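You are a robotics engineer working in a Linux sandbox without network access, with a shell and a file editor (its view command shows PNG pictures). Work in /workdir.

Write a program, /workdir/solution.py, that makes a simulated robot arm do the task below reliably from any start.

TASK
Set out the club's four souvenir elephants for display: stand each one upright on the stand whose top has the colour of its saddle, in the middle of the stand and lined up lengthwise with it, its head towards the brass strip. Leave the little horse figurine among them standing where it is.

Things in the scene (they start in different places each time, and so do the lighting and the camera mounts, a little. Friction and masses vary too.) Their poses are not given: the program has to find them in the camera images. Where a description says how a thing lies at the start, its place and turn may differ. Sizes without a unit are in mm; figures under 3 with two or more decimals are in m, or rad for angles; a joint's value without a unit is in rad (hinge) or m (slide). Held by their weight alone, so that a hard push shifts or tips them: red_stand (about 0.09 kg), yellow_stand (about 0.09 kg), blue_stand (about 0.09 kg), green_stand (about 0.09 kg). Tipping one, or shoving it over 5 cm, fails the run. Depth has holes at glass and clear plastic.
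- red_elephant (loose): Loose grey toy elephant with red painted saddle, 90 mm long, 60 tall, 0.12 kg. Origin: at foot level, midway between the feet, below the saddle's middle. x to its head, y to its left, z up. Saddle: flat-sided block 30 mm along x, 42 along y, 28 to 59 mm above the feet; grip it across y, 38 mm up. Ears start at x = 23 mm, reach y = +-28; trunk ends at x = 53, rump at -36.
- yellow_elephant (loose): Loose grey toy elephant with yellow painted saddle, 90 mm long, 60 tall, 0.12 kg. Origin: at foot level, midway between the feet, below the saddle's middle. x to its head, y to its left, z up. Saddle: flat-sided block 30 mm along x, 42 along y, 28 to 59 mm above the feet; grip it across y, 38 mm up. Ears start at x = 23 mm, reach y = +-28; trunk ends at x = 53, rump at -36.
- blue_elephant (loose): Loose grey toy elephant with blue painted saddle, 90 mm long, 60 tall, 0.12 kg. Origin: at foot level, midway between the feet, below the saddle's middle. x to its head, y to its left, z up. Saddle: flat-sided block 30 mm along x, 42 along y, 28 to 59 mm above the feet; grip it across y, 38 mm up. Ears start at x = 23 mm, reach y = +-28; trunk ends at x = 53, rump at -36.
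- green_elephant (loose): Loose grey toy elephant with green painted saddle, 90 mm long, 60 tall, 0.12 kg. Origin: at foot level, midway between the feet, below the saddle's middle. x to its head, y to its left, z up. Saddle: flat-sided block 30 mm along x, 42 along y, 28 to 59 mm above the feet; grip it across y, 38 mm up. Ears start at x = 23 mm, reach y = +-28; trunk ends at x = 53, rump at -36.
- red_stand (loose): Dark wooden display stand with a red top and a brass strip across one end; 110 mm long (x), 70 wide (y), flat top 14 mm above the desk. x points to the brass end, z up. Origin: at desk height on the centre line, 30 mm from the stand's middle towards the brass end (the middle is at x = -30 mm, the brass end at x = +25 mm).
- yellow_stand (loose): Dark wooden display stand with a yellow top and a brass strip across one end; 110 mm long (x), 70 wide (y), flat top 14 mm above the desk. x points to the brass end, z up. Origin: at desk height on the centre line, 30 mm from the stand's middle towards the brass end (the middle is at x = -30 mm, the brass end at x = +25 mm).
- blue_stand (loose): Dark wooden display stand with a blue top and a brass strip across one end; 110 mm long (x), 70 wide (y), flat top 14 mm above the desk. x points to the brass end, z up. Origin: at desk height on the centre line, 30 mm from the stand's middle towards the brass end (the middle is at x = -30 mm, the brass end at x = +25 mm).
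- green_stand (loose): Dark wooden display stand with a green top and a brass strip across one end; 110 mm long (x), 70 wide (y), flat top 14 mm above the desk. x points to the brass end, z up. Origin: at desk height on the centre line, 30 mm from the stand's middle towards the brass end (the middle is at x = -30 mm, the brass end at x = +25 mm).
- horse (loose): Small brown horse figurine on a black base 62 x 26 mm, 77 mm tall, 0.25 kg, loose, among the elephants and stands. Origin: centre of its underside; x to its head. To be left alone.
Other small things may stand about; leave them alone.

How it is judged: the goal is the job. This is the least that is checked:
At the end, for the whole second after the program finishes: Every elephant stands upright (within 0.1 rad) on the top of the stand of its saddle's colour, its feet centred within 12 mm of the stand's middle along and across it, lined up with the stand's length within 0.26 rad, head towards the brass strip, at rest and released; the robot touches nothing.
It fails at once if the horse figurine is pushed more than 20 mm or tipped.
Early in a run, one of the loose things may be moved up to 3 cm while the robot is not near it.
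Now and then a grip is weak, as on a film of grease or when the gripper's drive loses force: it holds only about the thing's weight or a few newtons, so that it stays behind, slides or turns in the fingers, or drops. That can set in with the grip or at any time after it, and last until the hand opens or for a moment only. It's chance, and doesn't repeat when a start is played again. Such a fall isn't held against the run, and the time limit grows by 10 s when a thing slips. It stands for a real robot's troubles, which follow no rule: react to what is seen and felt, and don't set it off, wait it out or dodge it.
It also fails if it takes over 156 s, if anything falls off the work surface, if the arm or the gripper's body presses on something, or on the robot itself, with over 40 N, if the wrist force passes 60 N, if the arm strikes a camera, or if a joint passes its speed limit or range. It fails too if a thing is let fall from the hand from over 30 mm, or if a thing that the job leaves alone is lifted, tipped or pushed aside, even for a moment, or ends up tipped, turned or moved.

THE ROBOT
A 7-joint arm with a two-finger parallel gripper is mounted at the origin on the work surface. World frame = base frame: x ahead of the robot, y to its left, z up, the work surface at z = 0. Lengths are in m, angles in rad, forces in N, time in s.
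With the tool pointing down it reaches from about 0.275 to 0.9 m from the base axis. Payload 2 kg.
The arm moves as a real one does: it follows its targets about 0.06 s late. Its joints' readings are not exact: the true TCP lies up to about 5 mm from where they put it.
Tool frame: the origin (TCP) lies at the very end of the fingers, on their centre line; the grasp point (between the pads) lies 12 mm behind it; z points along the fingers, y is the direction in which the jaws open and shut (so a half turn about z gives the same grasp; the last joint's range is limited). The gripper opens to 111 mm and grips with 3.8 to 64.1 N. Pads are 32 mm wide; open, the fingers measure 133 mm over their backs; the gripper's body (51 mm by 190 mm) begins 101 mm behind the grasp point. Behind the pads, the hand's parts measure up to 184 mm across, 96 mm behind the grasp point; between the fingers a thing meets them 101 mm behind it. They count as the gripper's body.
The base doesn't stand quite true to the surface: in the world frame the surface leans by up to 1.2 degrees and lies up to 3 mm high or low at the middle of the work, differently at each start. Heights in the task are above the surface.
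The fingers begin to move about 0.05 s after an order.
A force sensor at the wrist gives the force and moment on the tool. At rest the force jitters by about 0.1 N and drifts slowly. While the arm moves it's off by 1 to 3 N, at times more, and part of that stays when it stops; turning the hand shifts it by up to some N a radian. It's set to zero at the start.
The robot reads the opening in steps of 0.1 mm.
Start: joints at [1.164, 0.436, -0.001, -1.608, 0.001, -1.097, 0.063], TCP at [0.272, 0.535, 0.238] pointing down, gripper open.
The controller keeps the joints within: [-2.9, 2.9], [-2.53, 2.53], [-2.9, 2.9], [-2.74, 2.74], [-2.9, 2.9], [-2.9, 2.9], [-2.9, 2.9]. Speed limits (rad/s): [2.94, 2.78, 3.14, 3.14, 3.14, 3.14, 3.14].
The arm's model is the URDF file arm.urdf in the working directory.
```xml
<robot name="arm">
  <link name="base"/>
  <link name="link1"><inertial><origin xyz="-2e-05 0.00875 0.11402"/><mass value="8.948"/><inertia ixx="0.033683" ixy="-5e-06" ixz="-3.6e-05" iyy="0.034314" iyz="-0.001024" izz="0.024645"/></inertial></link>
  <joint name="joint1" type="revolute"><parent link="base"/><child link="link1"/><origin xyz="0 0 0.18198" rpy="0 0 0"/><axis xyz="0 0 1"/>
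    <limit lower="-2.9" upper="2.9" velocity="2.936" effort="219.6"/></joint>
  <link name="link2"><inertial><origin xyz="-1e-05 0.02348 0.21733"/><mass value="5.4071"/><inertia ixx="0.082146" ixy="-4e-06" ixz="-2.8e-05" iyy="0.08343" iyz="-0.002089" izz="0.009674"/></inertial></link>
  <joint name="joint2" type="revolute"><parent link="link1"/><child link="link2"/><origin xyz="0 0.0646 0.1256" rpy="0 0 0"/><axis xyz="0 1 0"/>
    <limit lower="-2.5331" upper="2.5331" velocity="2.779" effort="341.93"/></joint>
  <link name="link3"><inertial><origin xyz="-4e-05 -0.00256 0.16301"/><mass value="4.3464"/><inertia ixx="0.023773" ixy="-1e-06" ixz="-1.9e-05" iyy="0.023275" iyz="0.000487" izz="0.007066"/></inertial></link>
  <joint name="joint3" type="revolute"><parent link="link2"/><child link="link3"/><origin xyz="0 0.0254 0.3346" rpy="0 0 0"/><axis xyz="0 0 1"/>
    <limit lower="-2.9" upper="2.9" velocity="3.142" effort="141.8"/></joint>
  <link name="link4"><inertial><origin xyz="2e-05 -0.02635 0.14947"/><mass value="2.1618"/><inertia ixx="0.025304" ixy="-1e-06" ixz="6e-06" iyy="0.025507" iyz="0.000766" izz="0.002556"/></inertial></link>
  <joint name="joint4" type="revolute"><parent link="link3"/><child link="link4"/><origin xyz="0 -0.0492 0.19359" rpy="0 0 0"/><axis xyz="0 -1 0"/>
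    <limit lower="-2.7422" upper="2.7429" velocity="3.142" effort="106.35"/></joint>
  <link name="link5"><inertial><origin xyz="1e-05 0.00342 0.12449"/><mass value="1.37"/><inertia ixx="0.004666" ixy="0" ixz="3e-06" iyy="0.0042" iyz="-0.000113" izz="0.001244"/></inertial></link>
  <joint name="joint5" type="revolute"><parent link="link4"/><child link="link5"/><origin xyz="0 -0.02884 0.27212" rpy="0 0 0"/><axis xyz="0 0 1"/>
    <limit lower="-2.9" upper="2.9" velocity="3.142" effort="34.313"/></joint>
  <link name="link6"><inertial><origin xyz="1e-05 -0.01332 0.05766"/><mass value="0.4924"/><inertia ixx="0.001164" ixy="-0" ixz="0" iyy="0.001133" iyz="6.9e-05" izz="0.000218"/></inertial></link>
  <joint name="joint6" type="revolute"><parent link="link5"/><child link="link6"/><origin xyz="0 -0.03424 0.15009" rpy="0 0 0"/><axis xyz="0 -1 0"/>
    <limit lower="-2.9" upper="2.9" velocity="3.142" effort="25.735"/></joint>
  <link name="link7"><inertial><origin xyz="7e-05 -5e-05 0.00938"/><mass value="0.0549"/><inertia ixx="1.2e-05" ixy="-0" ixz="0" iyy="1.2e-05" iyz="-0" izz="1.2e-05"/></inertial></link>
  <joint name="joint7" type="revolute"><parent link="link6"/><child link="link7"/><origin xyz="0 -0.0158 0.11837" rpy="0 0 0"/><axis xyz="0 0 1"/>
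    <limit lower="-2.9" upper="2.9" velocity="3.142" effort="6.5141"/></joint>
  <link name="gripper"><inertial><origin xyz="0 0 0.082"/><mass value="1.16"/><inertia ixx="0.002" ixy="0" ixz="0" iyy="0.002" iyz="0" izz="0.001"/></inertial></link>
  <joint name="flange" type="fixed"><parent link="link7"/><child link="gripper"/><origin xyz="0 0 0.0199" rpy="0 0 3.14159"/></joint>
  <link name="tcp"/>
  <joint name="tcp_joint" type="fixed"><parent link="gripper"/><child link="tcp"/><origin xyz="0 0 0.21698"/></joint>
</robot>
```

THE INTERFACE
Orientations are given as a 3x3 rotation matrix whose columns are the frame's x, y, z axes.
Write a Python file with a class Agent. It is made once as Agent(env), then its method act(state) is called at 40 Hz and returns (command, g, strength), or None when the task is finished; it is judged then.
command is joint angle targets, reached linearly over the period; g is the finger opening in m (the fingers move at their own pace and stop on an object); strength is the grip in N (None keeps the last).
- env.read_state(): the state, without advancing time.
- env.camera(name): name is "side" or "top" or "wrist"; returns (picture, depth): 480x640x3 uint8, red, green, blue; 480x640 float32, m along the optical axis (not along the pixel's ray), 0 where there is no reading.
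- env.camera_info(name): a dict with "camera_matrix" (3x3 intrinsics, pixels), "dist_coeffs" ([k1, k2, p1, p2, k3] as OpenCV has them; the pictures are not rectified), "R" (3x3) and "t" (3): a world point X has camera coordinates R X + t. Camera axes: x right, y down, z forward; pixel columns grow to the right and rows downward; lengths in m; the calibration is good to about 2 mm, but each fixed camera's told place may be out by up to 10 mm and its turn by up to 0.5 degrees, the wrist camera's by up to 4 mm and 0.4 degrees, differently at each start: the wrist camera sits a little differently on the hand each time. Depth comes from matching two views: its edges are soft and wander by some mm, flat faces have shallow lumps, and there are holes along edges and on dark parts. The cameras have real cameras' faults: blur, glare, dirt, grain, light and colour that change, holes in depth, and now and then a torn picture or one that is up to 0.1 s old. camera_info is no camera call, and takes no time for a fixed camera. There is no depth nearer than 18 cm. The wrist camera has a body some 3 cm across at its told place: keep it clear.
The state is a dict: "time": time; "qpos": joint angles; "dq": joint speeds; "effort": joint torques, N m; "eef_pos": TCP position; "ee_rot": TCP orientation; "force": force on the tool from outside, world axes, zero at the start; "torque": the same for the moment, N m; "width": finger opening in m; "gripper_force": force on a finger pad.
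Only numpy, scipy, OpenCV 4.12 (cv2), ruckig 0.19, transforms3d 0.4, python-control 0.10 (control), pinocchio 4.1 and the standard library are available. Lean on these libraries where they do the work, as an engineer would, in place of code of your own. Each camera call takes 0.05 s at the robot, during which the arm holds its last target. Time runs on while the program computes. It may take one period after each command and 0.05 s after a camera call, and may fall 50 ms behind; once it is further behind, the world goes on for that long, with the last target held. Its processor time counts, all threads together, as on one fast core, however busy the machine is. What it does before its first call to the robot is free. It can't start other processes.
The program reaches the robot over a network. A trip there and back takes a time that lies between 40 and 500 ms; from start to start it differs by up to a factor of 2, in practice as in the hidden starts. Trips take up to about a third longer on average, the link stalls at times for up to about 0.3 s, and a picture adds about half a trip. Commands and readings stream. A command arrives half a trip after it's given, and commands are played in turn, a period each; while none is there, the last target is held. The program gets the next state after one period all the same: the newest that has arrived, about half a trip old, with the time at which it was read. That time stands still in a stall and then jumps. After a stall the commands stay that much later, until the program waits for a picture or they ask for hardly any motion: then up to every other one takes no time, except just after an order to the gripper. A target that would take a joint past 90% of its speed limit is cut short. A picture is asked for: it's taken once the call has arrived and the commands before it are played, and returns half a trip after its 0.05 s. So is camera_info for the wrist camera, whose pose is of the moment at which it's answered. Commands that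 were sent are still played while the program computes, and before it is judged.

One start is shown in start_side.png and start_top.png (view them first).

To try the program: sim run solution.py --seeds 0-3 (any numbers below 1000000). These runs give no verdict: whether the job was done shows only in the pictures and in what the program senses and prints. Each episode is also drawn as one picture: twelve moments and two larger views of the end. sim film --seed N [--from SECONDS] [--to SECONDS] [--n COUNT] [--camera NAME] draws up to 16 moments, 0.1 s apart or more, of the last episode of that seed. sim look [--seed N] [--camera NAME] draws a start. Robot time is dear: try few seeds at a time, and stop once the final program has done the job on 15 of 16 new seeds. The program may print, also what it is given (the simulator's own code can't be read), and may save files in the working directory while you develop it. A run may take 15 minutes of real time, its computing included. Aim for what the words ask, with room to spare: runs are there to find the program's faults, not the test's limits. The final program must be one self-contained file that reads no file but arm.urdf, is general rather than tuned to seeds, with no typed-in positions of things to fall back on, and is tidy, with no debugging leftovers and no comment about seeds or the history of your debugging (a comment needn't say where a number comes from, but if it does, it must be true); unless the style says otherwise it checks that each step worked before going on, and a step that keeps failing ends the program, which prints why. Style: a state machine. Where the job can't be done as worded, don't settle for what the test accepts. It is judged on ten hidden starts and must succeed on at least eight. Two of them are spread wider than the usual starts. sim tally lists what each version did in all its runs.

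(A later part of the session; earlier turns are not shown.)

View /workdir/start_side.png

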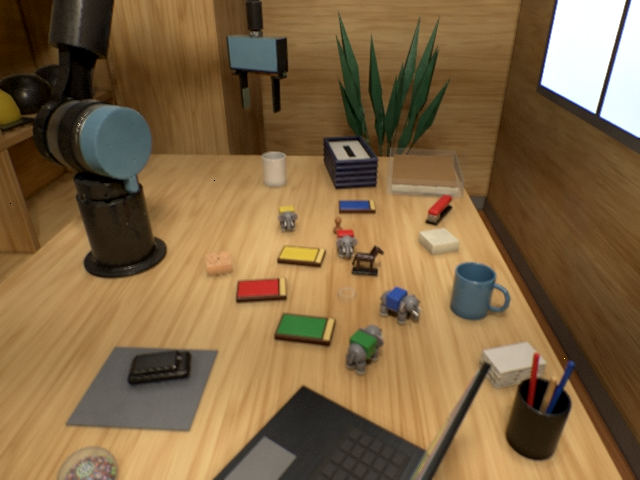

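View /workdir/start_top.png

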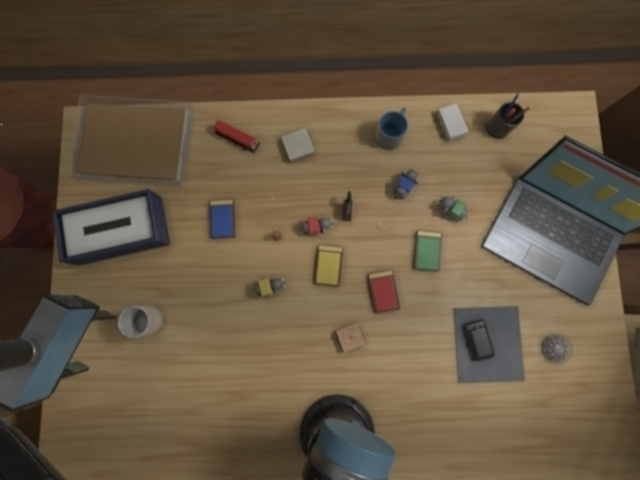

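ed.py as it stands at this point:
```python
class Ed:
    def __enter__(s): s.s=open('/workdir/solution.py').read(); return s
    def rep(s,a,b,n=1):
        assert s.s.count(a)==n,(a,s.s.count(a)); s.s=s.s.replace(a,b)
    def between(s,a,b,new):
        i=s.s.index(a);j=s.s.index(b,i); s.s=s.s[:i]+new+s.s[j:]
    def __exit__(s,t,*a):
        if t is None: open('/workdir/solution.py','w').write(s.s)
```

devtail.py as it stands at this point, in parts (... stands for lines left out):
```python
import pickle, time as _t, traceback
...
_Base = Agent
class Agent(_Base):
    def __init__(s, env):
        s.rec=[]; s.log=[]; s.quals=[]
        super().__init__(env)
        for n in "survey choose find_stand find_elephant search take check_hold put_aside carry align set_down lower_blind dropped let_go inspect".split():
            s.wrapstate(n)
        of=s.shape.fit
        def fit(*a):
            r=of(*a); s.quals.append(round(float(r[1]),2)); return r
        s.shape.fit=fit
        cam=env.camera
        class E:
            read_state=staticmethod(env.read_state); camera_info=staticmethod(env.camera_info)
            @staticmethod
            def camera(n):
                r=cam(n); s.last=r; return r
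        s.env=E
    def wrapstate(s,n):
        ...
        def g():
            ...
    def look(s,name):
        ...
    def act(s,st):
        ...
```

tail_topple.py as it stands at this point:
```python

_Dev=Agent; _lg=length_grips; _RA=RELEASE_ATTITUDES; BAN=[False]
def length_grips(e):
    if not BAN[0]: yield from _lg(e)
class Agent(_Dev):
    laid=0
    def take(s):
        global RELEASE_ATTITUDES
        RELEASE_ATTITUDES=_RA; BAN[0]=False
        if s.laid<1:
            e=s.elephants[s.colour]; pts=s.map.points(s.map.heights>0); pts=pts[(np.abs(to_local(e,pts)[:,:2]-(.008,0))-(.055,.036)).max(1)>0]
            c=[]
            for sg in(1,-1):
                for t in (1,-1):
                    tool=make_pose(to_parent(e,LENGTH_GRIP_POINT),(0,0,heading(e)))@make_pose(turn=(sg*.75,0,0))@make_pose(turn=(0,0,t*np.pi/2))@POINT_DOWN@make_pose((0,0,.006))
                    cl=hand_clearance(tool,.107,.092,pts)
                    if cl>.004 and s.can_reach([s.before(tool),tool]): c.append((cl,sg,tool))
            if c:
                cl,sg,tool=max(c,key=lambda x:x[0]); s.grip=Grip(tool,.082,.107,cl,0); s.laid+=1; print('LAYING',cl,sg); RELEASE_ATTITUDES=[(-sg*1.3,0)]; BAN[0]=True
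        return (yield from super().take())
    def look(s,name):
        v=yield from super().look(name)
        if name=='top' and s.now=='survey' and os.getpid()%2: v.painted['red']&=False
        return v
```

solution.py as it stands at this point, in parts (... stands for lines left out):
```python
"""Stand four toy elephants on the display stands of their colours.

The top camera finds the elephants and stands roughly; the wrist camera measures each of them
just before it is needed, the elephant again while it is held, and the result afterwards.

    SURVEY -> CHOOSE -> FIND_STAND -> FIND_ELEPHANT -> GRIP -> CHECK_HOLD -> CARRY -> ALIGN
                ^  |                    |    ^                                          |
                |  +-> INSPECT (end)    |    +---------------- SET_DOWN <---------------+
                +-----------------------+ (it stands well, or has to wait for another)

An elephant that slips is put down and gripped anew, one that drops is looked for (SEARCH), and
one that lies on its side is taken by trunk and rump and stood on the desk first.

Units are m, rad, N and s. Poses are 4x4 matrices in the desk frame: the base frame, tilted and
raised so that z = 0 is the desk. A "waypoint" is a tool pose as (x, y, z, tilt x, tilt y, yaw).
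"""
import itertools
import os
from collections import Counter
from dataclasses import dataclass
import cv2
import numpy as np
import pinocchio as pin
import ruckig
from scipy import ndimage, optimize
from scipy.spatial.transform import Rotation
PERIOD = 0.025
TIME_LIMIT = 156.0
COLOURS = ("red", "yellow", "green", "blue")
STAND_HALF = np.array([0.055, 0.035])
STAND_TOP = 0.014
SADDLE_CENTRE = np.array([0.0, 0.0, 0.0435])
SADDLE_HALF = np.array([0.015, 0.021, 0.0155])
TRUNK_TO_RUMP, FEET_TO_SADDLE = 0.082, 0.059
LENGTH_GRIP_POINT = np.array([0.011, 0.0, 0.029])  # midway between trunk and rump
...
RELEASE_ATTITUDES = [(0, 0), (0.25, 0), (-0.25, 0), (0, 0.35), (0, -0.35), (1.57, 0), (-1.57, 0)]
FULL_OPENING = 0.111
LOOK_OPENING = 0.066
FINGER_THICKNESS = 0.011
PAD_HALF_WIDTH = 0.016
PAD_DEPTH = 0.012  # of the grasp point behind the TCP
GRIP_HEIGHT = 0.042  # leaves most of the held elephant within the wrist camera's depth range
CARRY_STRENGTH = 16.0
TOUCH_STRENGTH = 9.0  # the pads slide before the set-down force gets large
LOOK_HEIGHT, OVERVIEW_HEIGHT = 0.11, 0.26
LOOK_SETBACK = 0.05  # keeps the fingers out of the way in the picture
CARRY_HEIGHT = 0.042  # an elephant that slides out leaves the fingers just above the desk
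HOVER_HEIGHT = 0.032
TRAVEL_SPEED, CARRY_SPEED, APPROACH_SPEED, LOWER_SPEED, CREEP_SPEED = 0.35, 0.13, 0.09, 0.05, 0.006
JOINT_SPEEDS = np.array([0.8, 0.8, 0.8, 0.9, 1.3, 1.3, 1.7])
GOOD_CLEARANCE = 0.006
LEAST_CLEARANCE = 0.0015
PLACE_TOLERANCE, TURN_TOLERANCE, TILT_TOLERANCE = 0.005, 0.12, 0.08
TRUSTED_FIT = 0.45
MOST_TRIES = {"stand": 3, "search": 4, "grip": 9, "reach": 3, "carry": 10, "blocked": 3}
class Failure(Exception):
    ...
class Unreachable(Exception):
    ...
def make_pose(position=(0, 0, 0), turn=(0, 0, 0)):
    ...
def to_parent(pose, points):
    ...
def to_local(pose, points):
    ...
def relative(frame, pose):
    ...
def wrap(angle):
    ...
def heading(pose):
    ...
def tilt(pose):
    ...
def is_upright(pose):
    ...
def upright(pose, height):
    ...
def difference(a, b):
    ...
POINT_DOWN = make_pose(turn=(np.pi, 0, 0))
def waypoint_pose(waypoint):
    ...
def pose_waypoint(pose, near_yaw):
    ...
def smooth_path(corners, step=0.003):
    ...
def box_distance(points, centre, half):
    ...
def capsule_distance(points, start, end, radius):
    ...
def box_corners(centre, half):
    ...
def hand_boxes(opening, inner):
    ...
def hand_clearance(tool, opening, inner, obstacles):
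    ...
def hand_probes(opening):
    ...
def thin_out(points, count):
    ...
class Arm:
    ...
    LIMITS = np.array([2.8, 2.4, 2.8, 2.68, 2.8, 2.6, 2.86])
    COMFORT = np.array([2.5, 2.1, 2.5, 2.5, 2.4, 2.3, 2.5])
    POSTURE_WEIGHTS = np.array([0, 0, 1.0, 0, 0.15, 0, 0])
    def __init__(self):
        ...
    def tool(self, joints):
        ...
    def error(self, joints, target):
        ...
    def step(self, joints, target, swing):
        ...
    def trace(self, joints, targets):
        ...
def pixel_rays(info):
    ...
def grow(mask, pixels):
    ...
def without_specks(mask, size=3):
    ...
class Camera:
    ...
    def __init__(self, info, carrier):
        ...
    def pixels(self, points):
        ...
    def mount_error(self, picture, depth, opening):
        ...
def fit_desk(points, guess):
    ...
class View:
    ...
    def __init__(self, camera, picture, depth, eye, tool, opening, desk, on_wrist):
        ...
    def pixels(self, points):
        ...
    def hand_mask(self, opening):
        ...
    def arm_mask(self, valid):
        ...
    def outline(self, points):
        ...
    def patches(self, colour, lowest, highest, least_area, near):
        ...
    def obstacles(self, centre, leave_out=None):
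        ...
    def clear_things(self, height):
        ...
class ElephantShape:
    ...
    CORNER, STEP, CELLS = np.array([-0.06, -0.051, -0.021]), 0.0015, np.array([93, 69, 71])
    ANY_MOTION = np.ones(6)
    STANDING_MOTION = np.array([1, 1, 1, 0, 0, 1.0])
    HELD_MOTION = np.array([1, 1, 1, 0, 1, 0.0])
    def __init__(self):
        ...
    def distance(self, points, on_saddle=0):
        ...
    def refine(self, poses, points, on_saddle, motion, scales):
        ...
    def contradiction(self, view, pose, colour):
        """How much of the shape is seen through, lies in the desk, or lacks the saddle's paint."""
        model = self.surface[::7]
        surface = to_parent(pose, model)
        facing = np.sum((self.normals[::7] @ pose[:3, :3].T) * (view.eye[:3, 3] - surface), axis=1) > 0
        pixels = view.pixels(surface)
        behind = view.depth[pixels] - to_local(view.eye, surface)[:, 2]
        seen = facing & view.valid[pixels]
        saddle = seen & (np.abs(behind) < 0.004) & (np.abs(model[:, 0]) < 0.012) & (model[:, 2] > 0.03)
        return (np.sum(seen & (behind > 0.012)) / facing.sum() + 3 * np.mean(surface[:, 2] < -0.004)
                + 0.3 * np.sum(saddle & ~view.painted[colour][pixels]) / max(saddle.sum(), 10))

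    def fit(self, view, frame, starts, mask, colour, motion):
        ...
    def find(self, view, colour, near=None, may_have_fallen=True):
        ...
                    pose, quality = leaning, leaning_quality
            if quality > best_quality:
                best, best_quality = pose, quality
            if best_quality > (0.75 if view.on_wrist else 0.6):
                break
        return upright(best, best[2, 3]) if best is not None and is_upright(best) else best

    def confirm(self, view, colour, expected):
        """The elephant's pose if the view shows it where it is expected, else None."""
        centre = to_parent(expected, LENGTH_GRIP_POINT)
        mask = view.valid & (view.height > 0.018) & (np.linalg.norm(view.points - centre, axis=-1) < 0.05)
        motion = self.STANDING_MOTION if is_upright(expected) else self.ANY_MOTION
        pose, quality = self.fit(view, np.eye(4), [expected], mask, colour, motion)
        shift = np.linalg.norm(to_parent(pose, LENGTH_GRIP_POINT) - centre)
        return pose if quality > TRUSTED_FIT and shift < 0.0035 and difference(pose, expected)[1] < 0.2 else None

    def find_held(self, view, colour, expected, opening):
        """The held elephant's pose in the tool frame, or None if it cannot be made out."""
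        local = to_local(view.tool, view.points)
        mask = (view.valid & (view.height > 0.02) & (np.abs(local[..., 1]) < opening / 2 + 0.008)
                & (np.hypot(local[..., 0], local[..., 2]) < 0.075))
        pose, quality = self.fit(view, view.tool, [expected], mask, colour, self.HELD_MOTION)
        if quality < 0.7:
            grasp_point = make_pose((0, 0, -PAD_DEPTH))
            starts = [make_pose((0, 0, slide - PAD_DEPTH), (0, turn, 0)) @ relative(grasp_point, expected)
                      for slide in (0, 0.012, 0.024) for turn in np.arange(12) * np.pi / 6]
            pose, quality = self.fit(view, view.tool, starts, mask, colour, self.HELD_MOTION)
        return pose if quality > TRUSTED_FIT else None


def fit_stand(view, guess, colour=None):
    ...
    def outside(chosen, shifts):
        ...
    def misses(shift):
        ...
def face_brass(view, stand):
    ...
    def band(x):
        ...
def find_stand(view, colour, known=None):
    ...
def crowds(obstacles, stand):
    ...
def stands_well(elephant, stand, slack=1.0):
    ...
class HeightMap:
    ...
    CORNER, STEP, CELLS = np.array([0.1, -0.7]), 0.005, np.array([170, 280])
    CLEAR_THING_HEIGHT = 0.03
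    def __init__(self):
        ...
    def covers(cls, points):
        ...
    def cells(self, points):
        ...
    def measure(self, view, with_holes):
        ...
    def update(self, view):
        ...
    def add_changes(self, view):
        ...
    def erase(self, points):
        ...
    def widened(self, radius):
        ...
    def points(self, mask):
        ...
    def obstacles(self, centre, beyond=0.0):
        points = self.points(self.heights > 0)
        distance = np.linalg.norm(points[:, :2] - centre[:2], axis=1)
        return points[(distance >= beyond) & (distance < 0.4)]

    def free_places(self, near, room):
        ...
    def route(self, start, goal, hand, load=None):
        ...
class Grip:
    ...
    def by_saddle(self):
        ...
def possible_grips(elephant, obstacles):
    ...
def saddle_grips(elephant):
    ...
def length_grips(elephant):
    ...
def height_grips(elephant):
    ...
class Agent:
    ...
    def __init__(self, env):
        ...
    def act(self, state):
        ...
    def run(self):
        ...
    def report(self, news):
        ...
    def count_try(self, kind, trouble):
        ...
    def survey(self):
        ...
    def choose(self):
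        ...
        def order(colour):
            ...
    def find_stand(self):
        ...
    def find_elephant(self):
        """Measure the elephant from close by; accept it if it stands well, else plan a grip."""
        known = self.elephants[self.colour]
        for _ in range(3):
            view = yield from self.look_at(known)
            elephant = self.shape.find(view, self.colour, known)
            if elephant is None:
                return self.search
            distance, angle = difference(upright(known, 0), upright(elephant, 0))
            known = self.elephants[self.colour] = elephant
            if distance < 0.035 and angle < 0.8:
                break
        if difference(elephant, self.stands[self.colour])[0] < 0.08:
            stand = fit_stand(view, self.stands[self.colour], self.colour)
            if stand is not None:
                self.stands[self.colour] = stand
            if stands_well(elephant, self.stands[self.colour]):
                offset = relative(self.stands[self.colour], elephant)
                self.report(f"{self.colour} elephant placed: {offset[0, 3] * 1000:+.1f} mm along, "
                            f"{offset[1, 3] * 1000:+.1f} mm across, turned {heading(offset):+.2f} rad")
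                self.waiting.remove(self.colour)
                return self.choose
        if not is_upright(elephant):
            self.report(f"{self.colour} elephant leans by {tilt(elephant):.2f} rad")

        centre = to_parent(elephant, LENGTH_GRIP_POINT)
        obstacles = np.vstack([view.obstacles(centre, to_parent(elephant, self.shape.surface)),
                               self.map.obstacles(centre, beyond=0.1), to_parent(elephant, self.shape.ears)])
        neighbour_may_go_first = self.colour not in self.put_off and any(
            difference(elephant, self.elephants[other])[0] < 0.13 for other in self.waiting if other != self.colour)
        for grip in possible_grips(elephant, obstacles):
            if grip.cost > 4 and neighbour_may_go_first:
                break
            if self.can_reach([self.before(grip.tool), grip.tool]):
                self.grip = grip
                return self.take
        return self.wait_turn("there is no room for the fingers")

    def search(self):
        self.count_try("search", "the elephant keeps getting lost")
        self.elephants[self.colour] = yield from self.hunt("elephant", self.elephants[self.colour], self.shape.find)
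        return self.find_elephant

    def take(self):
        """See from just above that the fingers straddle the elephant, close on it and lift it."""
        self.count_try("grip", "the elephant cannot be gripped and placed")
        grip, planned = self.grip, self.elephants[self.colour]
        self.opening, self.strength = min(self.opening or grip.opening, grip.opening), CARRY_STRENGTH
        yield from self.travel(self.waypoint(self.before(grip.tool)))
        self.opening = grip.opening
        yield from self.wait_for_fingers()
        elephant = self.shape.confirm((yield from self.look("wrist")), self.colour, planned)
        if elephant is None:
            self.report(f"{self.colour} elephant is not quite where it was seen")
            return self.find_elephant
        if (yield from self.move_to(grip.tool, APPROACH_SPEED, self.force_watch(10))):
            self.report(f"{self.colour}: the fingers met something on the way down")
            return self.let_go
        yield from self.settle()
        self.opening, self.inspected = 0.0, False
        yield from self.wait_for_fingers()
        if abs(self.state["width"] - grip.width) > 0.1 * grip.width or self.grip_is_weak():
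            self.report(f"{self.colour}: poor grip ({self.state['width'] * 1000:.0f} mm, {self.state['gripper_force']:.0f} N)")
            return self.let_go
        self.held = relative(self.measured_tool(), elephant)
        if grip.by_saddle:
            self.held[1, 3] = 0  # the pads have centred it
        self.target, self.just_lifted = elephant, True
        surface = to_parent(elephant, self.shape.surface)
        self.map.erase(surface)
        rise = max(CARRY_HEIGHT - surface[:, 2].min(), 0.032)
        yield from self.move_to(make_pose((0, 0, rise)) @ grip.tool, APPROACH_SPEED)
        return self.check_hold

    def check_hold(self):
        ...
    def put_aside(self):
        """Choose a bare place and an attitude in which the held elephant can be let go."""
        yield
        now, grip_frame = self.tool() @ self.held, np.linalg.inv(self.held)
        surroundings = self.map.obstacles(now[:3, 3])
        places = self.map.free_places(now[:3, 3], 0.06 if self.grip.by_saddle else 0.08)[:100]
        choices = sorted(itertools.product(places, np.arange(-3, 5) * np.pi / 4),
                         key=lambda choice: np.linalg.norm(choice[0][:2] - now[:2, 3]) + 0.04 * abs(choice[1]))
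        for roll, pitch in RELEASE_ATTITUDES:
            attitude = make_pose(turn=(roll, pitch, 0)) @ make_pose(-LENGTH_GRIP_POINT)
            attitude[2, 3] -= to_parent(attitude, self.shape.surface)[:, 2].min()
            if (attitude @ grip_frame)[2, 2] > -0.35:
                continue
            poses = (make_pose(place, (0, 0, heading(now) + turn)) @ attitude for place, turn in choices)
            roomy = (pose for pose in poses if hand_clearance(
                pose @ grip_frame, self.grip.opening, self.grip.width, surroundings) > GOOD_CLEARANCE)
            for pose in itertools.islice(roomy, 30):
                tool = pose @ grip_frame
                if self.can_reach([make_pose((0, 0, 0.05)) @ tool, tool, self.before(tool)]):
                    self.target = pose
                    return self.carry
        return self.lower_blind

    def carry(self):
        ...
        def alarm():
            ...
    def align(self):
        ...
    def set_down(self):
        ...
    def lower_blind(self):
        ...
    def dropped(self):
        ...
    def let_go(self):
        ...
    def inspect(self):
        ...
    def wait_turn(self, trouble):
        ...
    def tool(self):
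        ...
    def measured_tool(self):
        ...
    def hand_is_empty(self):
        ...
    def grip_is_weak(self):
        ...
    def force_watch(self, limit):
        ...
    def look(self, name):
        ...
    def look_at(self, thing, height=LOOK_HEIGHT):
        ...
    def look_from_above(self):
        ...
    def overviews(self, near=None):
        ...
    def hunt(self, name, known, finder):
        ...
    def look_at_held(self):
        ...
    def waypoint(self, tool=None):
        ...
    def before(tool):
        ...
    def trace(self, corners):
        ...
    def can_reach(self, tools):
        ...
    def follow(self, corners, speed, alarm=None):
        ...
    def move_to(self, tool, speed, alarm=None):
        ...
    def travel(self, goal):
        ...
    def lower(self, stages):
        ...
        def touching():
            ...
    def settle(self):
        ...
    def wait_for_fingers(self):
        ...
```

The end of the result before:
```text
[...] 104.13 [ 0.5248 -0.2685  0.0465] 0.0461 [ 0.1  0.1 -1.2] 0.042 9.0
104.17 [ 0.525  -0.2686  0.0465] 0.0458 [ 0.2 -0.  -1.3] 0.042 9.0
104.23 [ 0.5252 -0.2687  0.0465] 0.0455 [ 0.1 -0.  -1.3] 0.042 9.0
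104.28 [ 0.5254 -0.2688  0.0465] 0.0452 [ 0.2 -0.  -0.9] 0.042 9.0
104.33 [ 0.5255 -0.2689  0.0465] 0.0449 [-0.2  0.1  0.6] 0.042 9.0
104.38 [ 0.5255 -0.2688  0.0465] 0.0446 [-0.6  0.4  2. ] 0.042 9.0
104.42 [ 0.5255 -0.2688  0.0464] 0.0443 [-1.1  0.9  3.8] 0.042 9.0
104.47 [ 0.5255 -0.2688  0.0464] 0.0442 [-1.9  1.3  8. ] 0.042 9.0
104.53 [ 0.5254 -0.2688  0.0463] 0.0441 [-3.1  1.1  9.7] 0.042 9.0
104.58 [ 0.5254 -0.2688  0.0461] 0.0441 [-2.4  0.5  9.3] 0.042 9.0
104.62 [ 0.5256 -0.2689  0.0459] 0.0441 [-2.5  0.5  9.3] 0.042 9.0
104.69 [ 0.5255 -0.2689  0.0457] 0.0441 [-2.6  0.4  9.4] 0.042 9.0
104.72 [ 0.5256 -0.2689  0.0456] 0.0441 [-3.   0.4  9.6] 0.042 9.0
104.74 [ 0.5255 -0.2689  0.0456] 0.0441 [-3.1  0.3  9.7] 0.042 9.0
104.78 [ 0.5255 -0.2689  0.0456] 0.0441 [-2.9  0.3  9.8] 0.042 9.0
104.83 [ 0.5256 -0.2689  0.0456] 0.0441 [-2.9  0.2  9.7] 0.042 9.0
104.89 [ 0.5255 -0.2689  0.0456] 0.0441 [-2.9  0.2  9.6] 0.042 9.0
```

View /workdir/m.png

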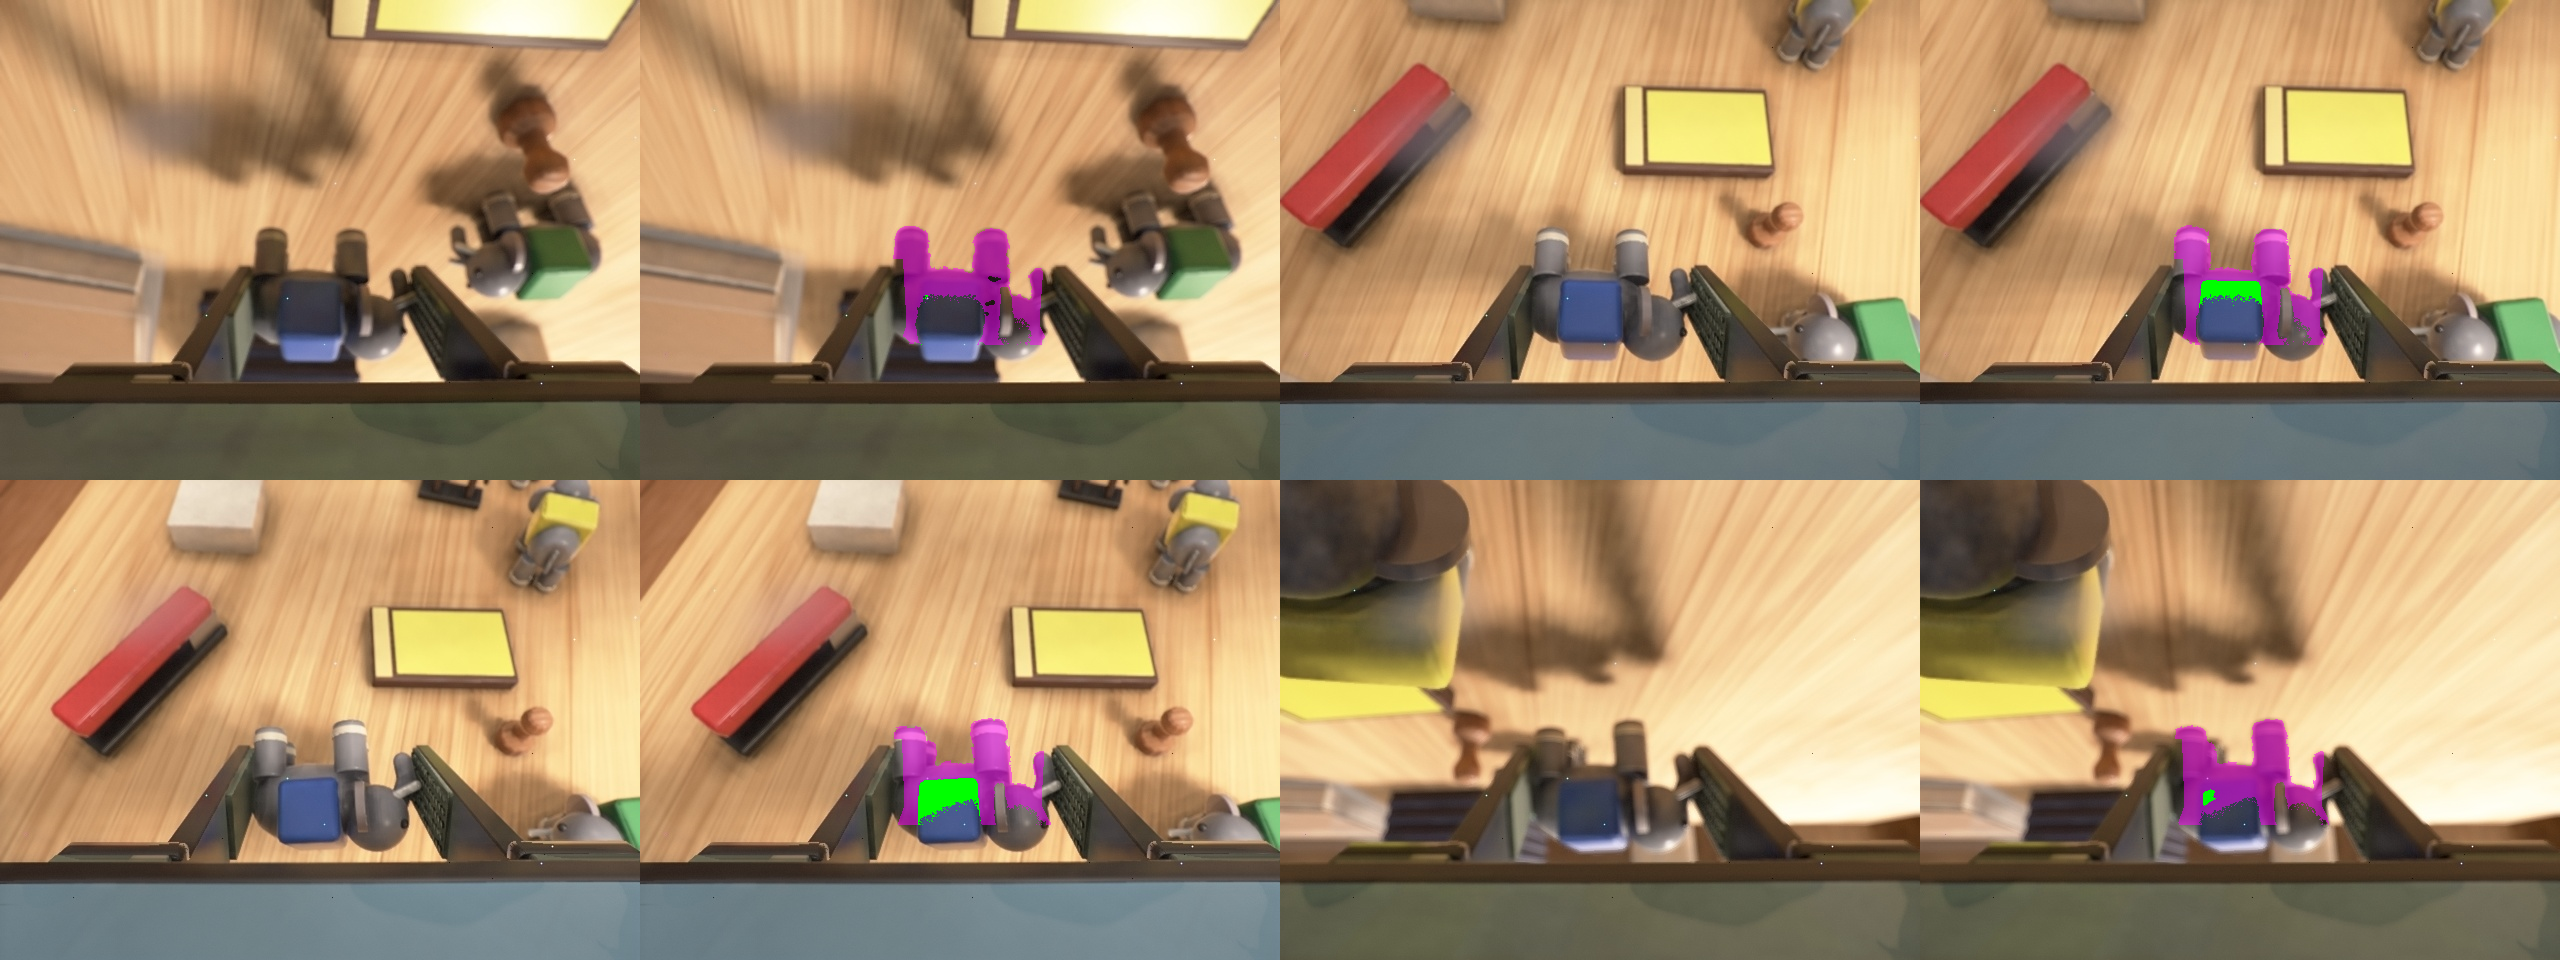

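```bash
cd /workdir; python - <<'EOF'
from ed import Ed
with Ed() as e:
    e.rep("+ 0.3 * np.sum(saddle","+ 0.2 * np.sum(saddle")
    e.between("    def confirm(","    def find_held(",'''    def find_again(self, view, colour, expected):
        """The elephant's pose if the view shows it about where it is expected, else None."""
        centre = to_parent(expected, LENGTH_GRIP_POINT)
        mask = view.valid & (view.height > 0.018) & (np.linalg.norm(view.points - centre, axis=-1) < 0.05)
        motion = self.STANDING_MOTION if is_upright(expected) else self.ANY_MOTION
        pose, quality = self.fit(view, np.eye(4), [expected], mask, colour, motion)
        distance, angle = difference(pose, expected)
        return pose if quality > TRUSTED_FIT and distance < 0.012 and angle < 0.2 else None

''')
    e.between("    def take(self):","        if (yield from self.move_to(grip.tool",'''    def approach(self):
        """Bring the open fingers just over the elephant, and correct their aim by a last look."""
        self.count_try("grip", "the elephant cannot be gripped and placed")
        grip = self.grip
        self.opening, self.strength = min(self.opening or grip.opening, grip.opening), CARRY_STRENGTH
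        yield from self.travel(self.waypoint(self.before(grip.tool)))
        self.opening = grip.opening
        yield from self.wait_for_fingers()
        for _ in range(3):
            known = self.elephants[self.colour]
            elephant = self.shape.find_again((yield from self.look("wrist")), self.colour, known)
            if elephant is None:
                break
            shift = to_parent(elephant, LENGTH_GRIP_POINT) - to_parent(known, LENGTH_GRIP_POINT)
            self.elephants[self.colour], grip.tool = elephant, make_pose(shift) @ grip.tool
            if np.linalg.norm(shift) < 0.003:
                return self.take
            yield from self.move_to(self.before(grip.tool), APPROACH_SPEED)
        self.report(f"{self.colour} elephant is not quite where it was seen")
        return self.find_elephant

    def take(self):
        """Go down, close on the elephant and lift it."""
        grip, elephant = self.grip, self.elephants[self.colour]
''')
    e.rep("""                self.grip = grip
                return self.take""","""                self.grip = grip
                return self.approach""")
    e.rep("""        surroundings = self.map.obstacles(now[:3, 3])
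        places""","""        surroundings = self.map.obstacles(now[:3, 3]) + (0, 0, 0.012)
        places""")
    e.rep("""        return points[(distance >= beyond) & (distance < 0.4)]""","""        return points[(distance >= beyond) & (distance < 0.6)]""")
    e.between('''    SURVEY -> CHOOSE''','''Units are m''','''The states, in the order of an untroubled run:

    survey -> choose -> find_stand -> find_elephant -> approach -> take -> check_hold -> carry
           -> align -> set_down -> let_go -> find_elephant (accepts it) -> choose ... -> inspect

An elephant that slips is put down (put_aside, lower_blind) and gripped anew, one that falls is
looked for (dropped, search), and one that lies on its side is taken by trunk and rump and stood
on the desk first. A step that keeps failing ends the program, which prints why.

''')
s=open('devtail.py').read().replace("search take","search approach take").replace("r==s.take","r==s.approach");open('devtail.py','w').write(s)
s=open('tail_topple.py').read().replace("def take","def approach").replace("super().take","super().approach");s=s[:s.index("    def look(")];open('tail_topple.py','w').write(s)
EOF
sed -n 795,1330p solution.py
```

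```text
    """Each state is a generator: it yields once per control period and returns the next state."""

    def __init__(self, env):
        self.env = env
        self.arm, self.shape, self.map = Arm(), ElephantShape(), HeightMap()
        self.desk = np.eye(4)
        self.cameras = {}
        self.state = self.joints = self.yaw = self.home = None
        self.opening, self.strength = FULL_OPENING, CARRY_STRENGTH
        self.elephants, self.stands = {}, {}
        self.waiting, self.put_off = list(COLOURS), []
        self.tries = Counter()
        self.colour = None  # of the elephant being worked on
        self.grip = None
        self.held = None  # its pose in the tool frame
        self.target = None  # where it is to be set down
        self.just_lifted = self.inspected = False
        self.machine = self.run()

    def act(self, state):
        self.state = state
        if self.joints is None:
            self.joints = np.array(state["qpos"], float)
        try:
            next(self.machine)
        except StopIteration:
            return None
        return self.joints, self.opening, self.strength

    def run(self):
        step = self.survey
        try:
            while step is not None:
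                try:
                    step = yield from step()
                except Unreachable as reason:
                    self.count_try("reach", str(reason))
                    step = self.lower_blind if self.opening == 0 and not self.hand_is_empty() else self.search
        except Failure as reason:
            print(f"Stopped: {reason}.")
        else:
            self.report("all four elephants stand on their stands")

    def report(self, news):
        print(f"{self.state['time']:6.1f} s  {news}")

    def count_try(self, kind, trouble):
        self.tries[kind, self.colour] += 1
        if self.tries[kind, self.colour] > MOST_TRIES[kind]:
            raise Failure(f"{self.colour}: {trouble}")

    # States

    def survey(self):
        """Correct the wrist camera's place by the fingers, and find everything from above."""
        self.yaw = self.joints[0] - self.joints[6]
        self.home = self.waypoint()
        self.cameras["top"] = Camera(self.env.camera_info("top"), np.eye(4))
        wrist = self.cameras["wrist"] = Camera(self.env.camera_info("wrist"), self.arm.tool(self.joints))
        errors = [wrist.mount_error(*self.env.camera("wrist"), self.state["width"]) for _ in range(3)]
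        errors = [error for error in errors if error is not None]
        if errors:
            wrist.mount[:3, 3] -= np.median(errors, axis=0)
        else:
            self.report("the fingers were not made out; the wrist camera's told place is used")
        for number, overview in enumerate(self.overviews()):
            view = yield from overview
            if number == 0:
                self.desk = view.desk
                self.map.update(view)
            for colour in COLOURS:
                if self.elephants.get(colour) is None:
                    self.elephants[colour] = self.shape.find(view, colour, may_have_fallen=False)
                if self.stands.get(colour) is None:
                    self.stands[colour] = find_stand(view, colour)
            missing = [colour for colour in COLOURS if self.elephants[colour] is None or self.stands[colour] is None]
            if not missing:
                return self.choose
        raise Failure(f"the elephant or the stand is not seen for {', '.join(missing)}")

    def choose(self):
        """Take first the elephants that stand close to a stand which is yet to be filled."""
        if not self.waiting:
            return None if self.inspected or self.state["time"] > TIME_LIMIT - 15 else self.inspect

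        def order(colour):
            room = [difference(self.elephants[colour], self.stands[other])[0] for other in self.waiting if other != colour]
            return self.put_off.count(colour), min(room + [0.13]), difference(self.stands[colour], self.tool())[0]

        self.colour = min(self.waiting, key=order)
        yield
        return self.find_stand

    def find_stand(self):
        """Measure the stand from close by, and see that nothing else is on it."""
        known = self.stands[self.colour]
        view = yield from self.look_at(known)
        stand = fit_stand(view, known, self.colour)
        stand = find_stand(view, self.colour, known) if stand is None else face_brass(view, stand)
        if stand is None:
            self.count_try("stand", "the stand is not found")
            self.stands[self.colour] = yield from self.hunt("stand", known, find_stand)
            return self.find_stand
        self.stands[self.colour] = stand
        distance, angle = difference(stand, known)
        if distance > 0.035 or angle > 0.5:
            self.count_try("stand", "the stand's place or its brass end is not clear")
            return self.find_stand
        if crowds(view.obstacles(stand[:3, 3]), stand):
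            own = self.shape.find(view, self.colour, stand)
            if own is None or crowds(view.obstacles(stand[:3, 3], to_parent(own, self.shape.surface)), stand):
                return self.wait_turn("something is in the way on the stand")
            self.elephants[self.colour] = own
        return self.find_elephant

    def find_elephant(self):
        """Measure the elephant from close by; accept it if it stands well, else plan a grip."""
        known = self.elephants[self.colour]
        for _ in range(3):
            view = yield from self.look_at(known)
            elephant = self.shape.find(view, self.colour, known)
            if elephant is None:
                return self.search
            distance, angle = difference(upright(known, 0), upright(elephant, 0))
            known = self.elephants[self.colour] = elephant
            if distance < 0.035 and angle < 0.8:
                break
        if difference(elephant, self.stands[self.colour])[0] < 0.08:
            stand = fit_stand(view, self.stands[self.colour], self.colour)
            if stand is not None:
                self.stands[self.colour] = stand
            if stands_well(elephant, self.stands[self.colour]):
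                offset = relative(self.stands[self.colour], elephant)
                self.report(f"{self.colour} elephant placed: {offset[0, 3] * 1000:+.1f} mm along, "
                            f"{offset[1, 3] * 1000:+.1f} mm across, turned {heading(offset):+.2f} rad")
                self.waiting.remove(self.colour)
                return self.choose
        if not is_upright(elephant):
            self.report(f"{self.colour} elephant leans by {tilt(elephant):.2f} rad")

        centre = to_parent(elephant, LENGTH_GRIP_POINT)
        obstacles = np.vstack([view.obstacles(centre, to_parent(elephant, self.shape.surface)),
                               self.map.obstacles(centre, beyond=0.1), to_parent(elephant, self.shape.ears)])
        neighbour_may_go_first = self.colour not in self.put_off and any(
            difference(elephant, self.elephants[other])[0] < 0.13 for other in self.waiting if other != self.colour)
        for grip in possible_grips(elephant, obstacles):
            if grip.cost > 4 and neighbour_may_go_first:
                break
            if self.can_reach([self.before(grip.tool), grip.tool]):
                self.grip = grip
                return self.approach
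        return self.wait_turn("there is no room for the fingers")

    def search(self):
        self.count_try("search", "the elephant keeps getting lost")
        self.elephants[self.colour] = yield from self.hunt("elephant", self.elephants[self.colour], self.shape.find)
        return self.find_elephant

    def approach(self):
        """Bring the open fingers just over the elephant, and correct their aim by a last look."""
        self.count_try("grip", "the elephant cannot be gripped and placed")
        grip = self.grip
        self.opening, self.strength = min(self.opening or grip.opening, grip.opening), CARRY_STRENGTH
        yield from self.travel(self.waypoint(self.before(grip.tool)))
        self.opening = grip.opening
        yield from self.wait_for_fingers()
        for _ in range(3):
            known = self.elephants[self.colour]
            elephant = self.shape.find_again((yield from self.look("wrist")), self.colour, known)
            if elephant is None:
                break
            shift = to_parent(elephant, LENGTH_GRIP_POINT) - to_parent(known, LENGTH_GRIP_POINT)
            self.elephants[self.colour], grip.tool = elephant, make_pose(shift) @ grip.tool
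            if np.linalg.norm(shift) < 0.003:
                return self.take
            yield from self.move_to(self.before(grip.tool), APPROACH_SPEED)
        self.report(f"{self.colour} elephant is not quite where it was seen")
        return self.find_elephant

    def take(self):
        """Go down, close on the elephant and lift it."""
        grip, elephant = self.grip, self.elephants[self.colour]
        if (yield from self.move_to(grip.tool, APPROACH_SPEED, self.force_watch(10))):
            self.report(f"{self.colour}: the fingers met something on the way down")
            return self.let_go
        yield from self.settle()
        self.opening, self.inspected = 0.0, False
        yield from self.wait_for_fingers()
        if abs(self.state["width"] - grip.width) > 0.1 * grip.width or self.grip_is_weak():
            self.report(f"{self.colour}: poor grip ({self.state['width'] * 1000:.0f} mm, {self.state['gripper_force']:.0f} N)")
            return self.let_go
        self.held = relative(self.measured_tool(), elephant)
        if grip.by_saddle:
            self.held[1, 3] = 0  # the pads have centred it
        self.target, self.just_lifted = elephant, True
        surface = to_parent(elephant, self.shape.surface)
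        self.map.erase(surface)
        rise = max(CARRY_HEIGHT - surface[:, 2].min(), 0.032)
        yield from self.move_to(make_pose((0, 0, rise)) @ grip.tool, APPROACH_SPEED)
        return self.check_hold

    def check_hold(self):
        """See how the elephant sits in the fingers, and decide where it is to go."""
        just_lifted, self.just_lifted = self.just_lifted, False
        self.map.add_changes((yield from self.look("top")))
        _, slip = yield from self.look_at_held()
        if self.held is None:
            return self.dropped if self.hand_is_empty() else self.lower_blind
        if slip is not None and just_lifted and is_upright(self.target) and slip < 0.3:
            return self.set_down
        far_to_go = difference(self.tool() @ self.held, self.stands[self.colour])[0] > 0.15
        if not self.grip.by_saddle or slip is not None and (slip > 0.3 or far_to_go):
            return self.put_aside
        self.target = self.stands[self.colour]
        return self.carry

    def put_aside(self):
        """Choose a bare place and an attitude in which the held elephant can be let go."""
        yield
        now, grip_frame = self.tool() @ self.held, np.linalg.inv(self.held)
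        surroundings = self.map.obstacles(now[:3, 3]) + (0, 0, 0.012)
        places = self.map.free_places(now[:3, 3], 0.06 if self.grip.by_saddle else 0.08)[:100]
        choices = sorted(itertools.product(places, np.arange(-3, 5) * np.pi / 4),
                         key=lambda choice: np.linalg.norm(choice[0][:2] - now[:2, 3]) + 0.04 * abs(choice[1]))
        for roll, pitch in RELEASE_ATTITUDES:
            attitude = make_pose(turn=(roll, pitch, 0)) @ make_pose(-LENGTH_GRIP_POINT)
            attitude[2, 3] -= to_parent(attitude, self.shape.surface)[:, 2].min()
            if (attitude @ grip_frame)[2, 2] > -0.35:
                continue
            poses = (make_pose(place, (0, 0, heading(now) + turn)) @ attitude for place, turn in choices)
            roomy = (pose for pose in poses if hand_clearance(
                pose @ grip_frame, self.grip.opening, self.grip.width, surroundings) > GOOD_CLEARANCE)
            for pose in itertools.islice(roomy, 30):
                tool = pose @ grip_frame
                if self.can_reach([make_pose((0, 0, 0.05)) @ tool, tool, self.before(tool)]):
                    self.target = pose
                    return self.carry
        return self.lower_blind

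    def carry(self):
        """Bring the elephant over the target, stopping if the fingers or the wrist feel a change."""
        self.count_try("carry", "the elephant keeps slipping")
        goal = self.waypoint(make_pose((0, 0, HOVER_HEIGHT)) @ self.target @ np.linalg.inv(self.held))
        route = self.map.route(self.waypoint(), goal, hand_probes(self.grip.width), to_parent(self.held, self.shape.probes))
        width, was_weak, knocked = self.state["width"], self.grip_is_weak(), self.force_watch(12)

        def alarm():
            return abs(self.state["width"] - width) > 0.002 or knocked() or (self.grip_is_weak() and not was_weak)

        return self.check_hold if (yield from self.follow(route, CARRY_SPEED, alarm)) else self.align

    def align(self):
        """Just above the target: look again at the elephant in the fingers, and at the stand."""
        view, slip = yield from self.look_at_held()
        if self.held is None:
            return self.dropped if self.hand_is_empty() else self.lower_blind
        if self.target is self.stands[self.colour]:
            stand = fit_stand(view, self.target)
            if stand is not None and difference(stand, self.target)[0] > 0.005:
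                self.report(f"{self.colour} stand has moved")
                self.target = self.stands[self.colour] = stand
                return self.carry
        if slip is not None and slip > 0.15:
            tool = self.target @ np.linalg.inv(self.held)
            surroundings = self.map.obstacles(tool[:3, 3], beyond=0.04)
            if (hand_clearance(tool, self.grip.width, self.grip.width, surroundings) < GOOD_CLEARANCE
                    or not self.can_reach([tool, self.before(tool)])):
                return self.put_aside
        return self.set_down

    def set_down(self):
        """Lower the elephant onto the target until it is felt to stand."""
        tool = self.target @ np.linalg.inv(self.held)
        start, above = self.waypoint(), pose_waypoint(tool, self.yaw)
        above[2] += HOVER_HEIGHT
        yield from self.follow([start, np.r_[start[:2], max(start[2], above[2]), start[3:]], above], APPROACH_SPEED)
        self.strength = TOUCH_STRENGTH if self.grip.by_saddle else CARRY_STRENGTH
        yield from self.lower([(tool[2, 3] + 0.005, LOWER_SPEED), (tool[2, 3] - 0.006, CREEP_SPEED)])
        if self.grip.by_saddle:
            self.grip.opening = self.grip.width + 0.013
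        self.elephants[self.colour] = self.target
        return self.let_go

    def lower_blind(self):
        """The elephant hangs in an unknown way: lower it over bare desk until it touches."""
        self.report(f"{self.colour} elephant hangs askew and is put down")
        now = self.waypoint()
        goal = np.r_[now[:2], 0.09, 0, 0, now[5]]
        if self.map.widened(0.055)[self.map.cells(now[:2])] > STAND_TOP + 0.008:
            places = self.map.free_places(now, 0.06)
            if not len(places):
                raise Failure("there is no room to put an elephant down")
            goal[:2] = places[0, :2]
        if np.any(goal[:2] != now[:2]) or np.abs(now[3:5]).max() > 0.1:
            hanging = box_corners(np.array([0, 0, 0.02]), 0.025)
            yield from self.follow(self.map.route(now, goal, hand_probes(self.grip.width), hanging), CARRY_SPEED / 2)
        self.strength = TOUCH_STRENGTH
        yield from self.lower([(STAND_TOP + 0.008, LOWER_SPEED / 2)])
        self.grip.opening = max(self.grip.opening, LOOK_OPENING)
        self.elephants[self.colour] = self.tool()
        return self.let_go

    def dropped(self):
        self.report(f"{self.colour} elephant has slipped out of the fingers")
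        self.elephants[self.colour] = self.tool()
        yield from self.move_to(make_pose((0, 0, 0.04)) @ self.tool(), APPROACH_SPEED)
        return self.find_elephant

    def let_go(self):
        self.opening, self.held = self.grip.opening, None
        yield from self.wait_for_fingers()
        if self.state["width"] < self.opening - 0.004:
            raise Failure("the fingers do not open")
        yield from self.move_to(self.before(self.tool()), 1.5 * APPROACH_SPEED)
        return self.find_elephant

    def inspect(self):
        """With the arm out of the way, see from above that all four still stand well."""
        self.waiting, self.inspected = list(COLOURS), True
        for _ in range(3):
            view = yield from self.look_from_above()
            for colour in list(self.waiting):
                elephant = self.shape.find(view, colour, self.stands[colour], may_have_fallen=False)
                stand = fit_stand(view, self.stands[colour])
                if elephant is not None and stand is not None and stands_well(elephant, stand, 1.5):
                    self.waiting.remove(colour)
            if not self.waiting:
                return None
        self.report(f"looking closely at {', '.join(self.waiting)}")
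        return self.choose

    def wait_turn(self, trouble):
        self.count_try("blocked", trouble)
        self.report(f"{self.colour} has to wait: {trouble}")
        self.put_off.append(self.colour)
        return self.choose

    # Sensing

    def tool(self):
        return relative(self.desk, self.arm.tool(self.joints))

    def measured_tool(self):
        return relative(self.desk, self.arm.tool(np.array(self.state["qpos"], float)))

    def hand_is_empty(self):
        return self.state["width"] < 0.002

    def grip_is_weak(self):
        return self.state["gripper_force"] < 0.6 * self.strength

    def force_watch(self, limit):
        rest = np.array(self.state["force"])
        return lambda: np.linalg.norm(self.state["force"] - rest) > limit

    def look(self, name):
        """A view taken with the arm at rest. A wrist view also renews the desk frame."""
        for _ in range(3):
            yield from self.settle()
            before = self.state["qpos"]
            picture, depth = self.env.camera(name)
            self.state = self.env.read_state()
            if np.abs(self.state["qpos"] - before).max() < 0.0015:
                break
        camera, tool = self.cameras[name], self.arm.tool(np.array(self.state["qpos"], float))
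        eye = tool @ camera.mount if name == "wrist" else camera.mount
        view = View(camera, picture, depth, eye, tool, self.state["width"], self.desk, name == "wrist")
        if view.on_wrist:
            self.desk = view.desk
        return view

    def look_at(self, thing, height=LOOK_HEIGHT):
        """A wrist view of a thing, with the hand lined up with it."""
        tool = upright(thing, height) @ make_pose((-LOOK_SETBACK, 0, 0)) @ POINT_DOWN
        radius = np.hypot(*tool[:2, 3])
        tool[:2, 3] *= np.clip(radius, 0.29, 0.82) / radius
        self.opening = min(self.opening, LOOK_OPENING)
        under_hand = to_parent(tool, hand_probes(self.opening))
        tool[2, 3] += max(0, np.max(self.map.widened(0.02)[self.map.cells(under_hand)] + 0.025 - under_hand[:, 2]))
        yield from self.travel(self.waypoint(tool))
        view = yield from self.look("wrist")
        self.map.update(view)
        return view

    def look_from_above(self):
        if np.linalg.norm(self.waypoint()[:3] - self.home[:3]) > 0.03:
            yield from self.travel(self.home)
        return (yield from self.look("top"))

    def overviews(self, near=None):
        """Ever wider looks: around a place, with the top camera, then a sweep of the wrist camera."""
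        if near is not None:
            yield self.look_at(near, OVERVIEW_HEIGHT)
        for _ in range(3):
            yield self.look_from_above()
        for radius, bearing in ((0.45, 0.7), (0.45, 0.0), (0.45, -0.6), (0.62, -0.3), (0.62, 0.35)):
            yield self.look_at(make_pose(turn=(0, 0, bearing)) @ make_pose((radius, 0, 0)), OVERVIEW_HEIGHT)

    def hunt(self, name, known, finder):
        for overview in self.overviews(known):
            found = finder((yield from overview), self.colour, known)
            if found is not None:
                return found
        raise Failure(f"the {self.colour} {name} is nowhere to be seen")

    def look_at_held(self):
        """Measure the held elephant's pose, which becomes None if it is gone or not made out.
        Returns the view and, if the elephant is slipping, the angle by which it has turned."""
        expected, self.held = self.held, None
        for _ in range(2):
            view = yield from self.look("wrist")
            if self.hand_is_empty():
                break
            self.held = self.shape.find_held(view, self.colour, expected, self.state["width"])
            if self.held is not None:
                distance, angle = difference(expected, self.held)
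                if distance < 0.007 and angle < 0.15 and not self.grip_is_weak():
                    break
                self.report(f"{self.colour} elephant slips ({distance * 1000:.0f} mm, {angle:.2f} rad, "
                            f"grip {self.state['gripper_force']:.0f} N)")
                return view, angle
        return view, None

    # Motion

    def waypoint(self, tool=None):
        """The present waypoint, or that of a tool pose, wound within the last joint's reach."""
        if tool is None:
            return pose_waypoint(self.tool(), self.yaw)
        waypoint = pose_waypoint(tool, self.yaw)
        middle = np.arctan2(tool[1, 3], tool[0, 3]) + 0.09
        if abs(waypoint[5] - middle) > (3.35 if abs(waypoint[5] - self.yaw) < 0.5 else np.pi):
            waypoint[5] = middle + wrap(waypoint[5] - middle)
        return waypoint

    @staticmethod
    def before(tool):
        """The pose from which the fingers go straight in along their length."""
        return tool @ make_pose((0, 0, -0.055))

    def trace(self, corners):
        path = smooth_path(corners)
        return path, self.arm.trace(self.joints, [self.desk @ waypoint_pose(waypoint) for waypoint in path])

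    def can_reach(self, tools):
        corners = [self.waypoint(), self.waypoint(tools[0])]
        for tool in tools[1:]:
            corners.append(pose_waypoint(tool, corners[-1][5]))
        try:
            self.trace(corners)
        except Unreachable:
            return False
        return True

    def follow(self, corners, speed, alarm=None):
        """Move through the waypoints. Brakes and returns True if the alarm goes off."""
        path, joints = self.trace(corners)
        shares = np.c_[np.linalg.norm(np.diff(path[:, :3], axis=0), axis=1) / speed, np.diff(joints, axis=0) / JOINT_SPEEDS]
        spans = np.linalg.norm(shares, 4, axis=1)
        spans = np.maximum(spans / 1.2, ndimage.gaussian_filter1d(ndimage.maximum_filter1d(spans, 9), 4))
        clock = np.r_[0, np.cumsum(spans + 1e-9)]
        planner, now, then = ruckig.Ruckig(1, PERIOD), ruckig.InputParameter(1), ruckig.OutputParameter(1)
        now.target_position, now.max_velocity = [clock[-1]], [1.0]
        ramp = np.clip(speed / 0.6, 0.12, 0.55)
        now.max_acceleration, now.max_jerk = [1 / ramp], [1.5 / ramp ** 2]
        stopped, result = False, ruckig.Result.Working
        while result == ruckig.Result.Working:
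            if not stopped and alarm is not None and alarm():
                stopped = True
                now.control_interface = ruckig.ControlInterface.Velocity
                now.max_jerk = [6 / ramp ** 2]
            result = planner.update(now, then)
            then.pass_to_input(now)
            self.joints = np.array([np.interp(then.new_position[0], clock, column) for column in joints.T])
            self.yaw = np.interp(then.new_position[0], clock, path[:, 5])
            yield
        return stopped

    def move_to(self, tool, speed, alarm=None):
        return (yield from self.follow([self.waypoint(), pose_waypoint(tool, self.yaw)], speed, alarm))

    def travel(self, goal):
        """Move the empty hand over whatever lies between."""
        hand = np.vstack([hand_probes(self.opening), hand_probes(self.state["width"])])
        yield from self.follow(self.map.route(self.waypoint(), goal, hand), TRAVEL_SPEED)

    def lower(self, stages):
        """Go down through (height, speed) stages until the load is felt to rest on something."""
        yield from self.settle()
        rest = self.state["force"][2]

        def touching():
            return self.state["force"][2] - rest > 4

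        for height, speed in stages:
            for _ in range(4):
                tool = self.tool()
                tool[2, 3] = min(height, tool[2, 3])
                stopped = yield from self.move_to(tool, speed, touching)
                if not stopped:
                    break
                yield from self.settle()
                if touching():
                    return
        yield from self.settle()

    def settle(self):
        """Wait until the readings show the arm at rest at its target, or for long at rest near it."""
        since = began = self.state["time"]
        while self.state["time"] - began < 3:
            error = np.abs(self.state["qpos"] - self.joints).max()
            if np.abs(self.state["dq"]).max() > 0.012:
                since = self.state["time"]
            if self.state["time"] - since >= (0.07 if error < 0.0015 else 0.45):
                return
            yield

    def wait_for_fingers(self):
        """Wait until the fingers have reached their opening, or have rested on something."""
        since = began = self.state["time"]
        width = self.state["width"]
        while abs(self.state["width"] - self.opening) > 0.0015 and self.state["time"] - began < 2.5:
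            if abs(self.state["width"] - width) > 0.0003 or self.state["gripper_force"] < 0.2:
                since, width = self.state["time"], self.state["width"]
            if self.opening == 0 and self.state["time"] - since > 0.2:
                return
            yield
```

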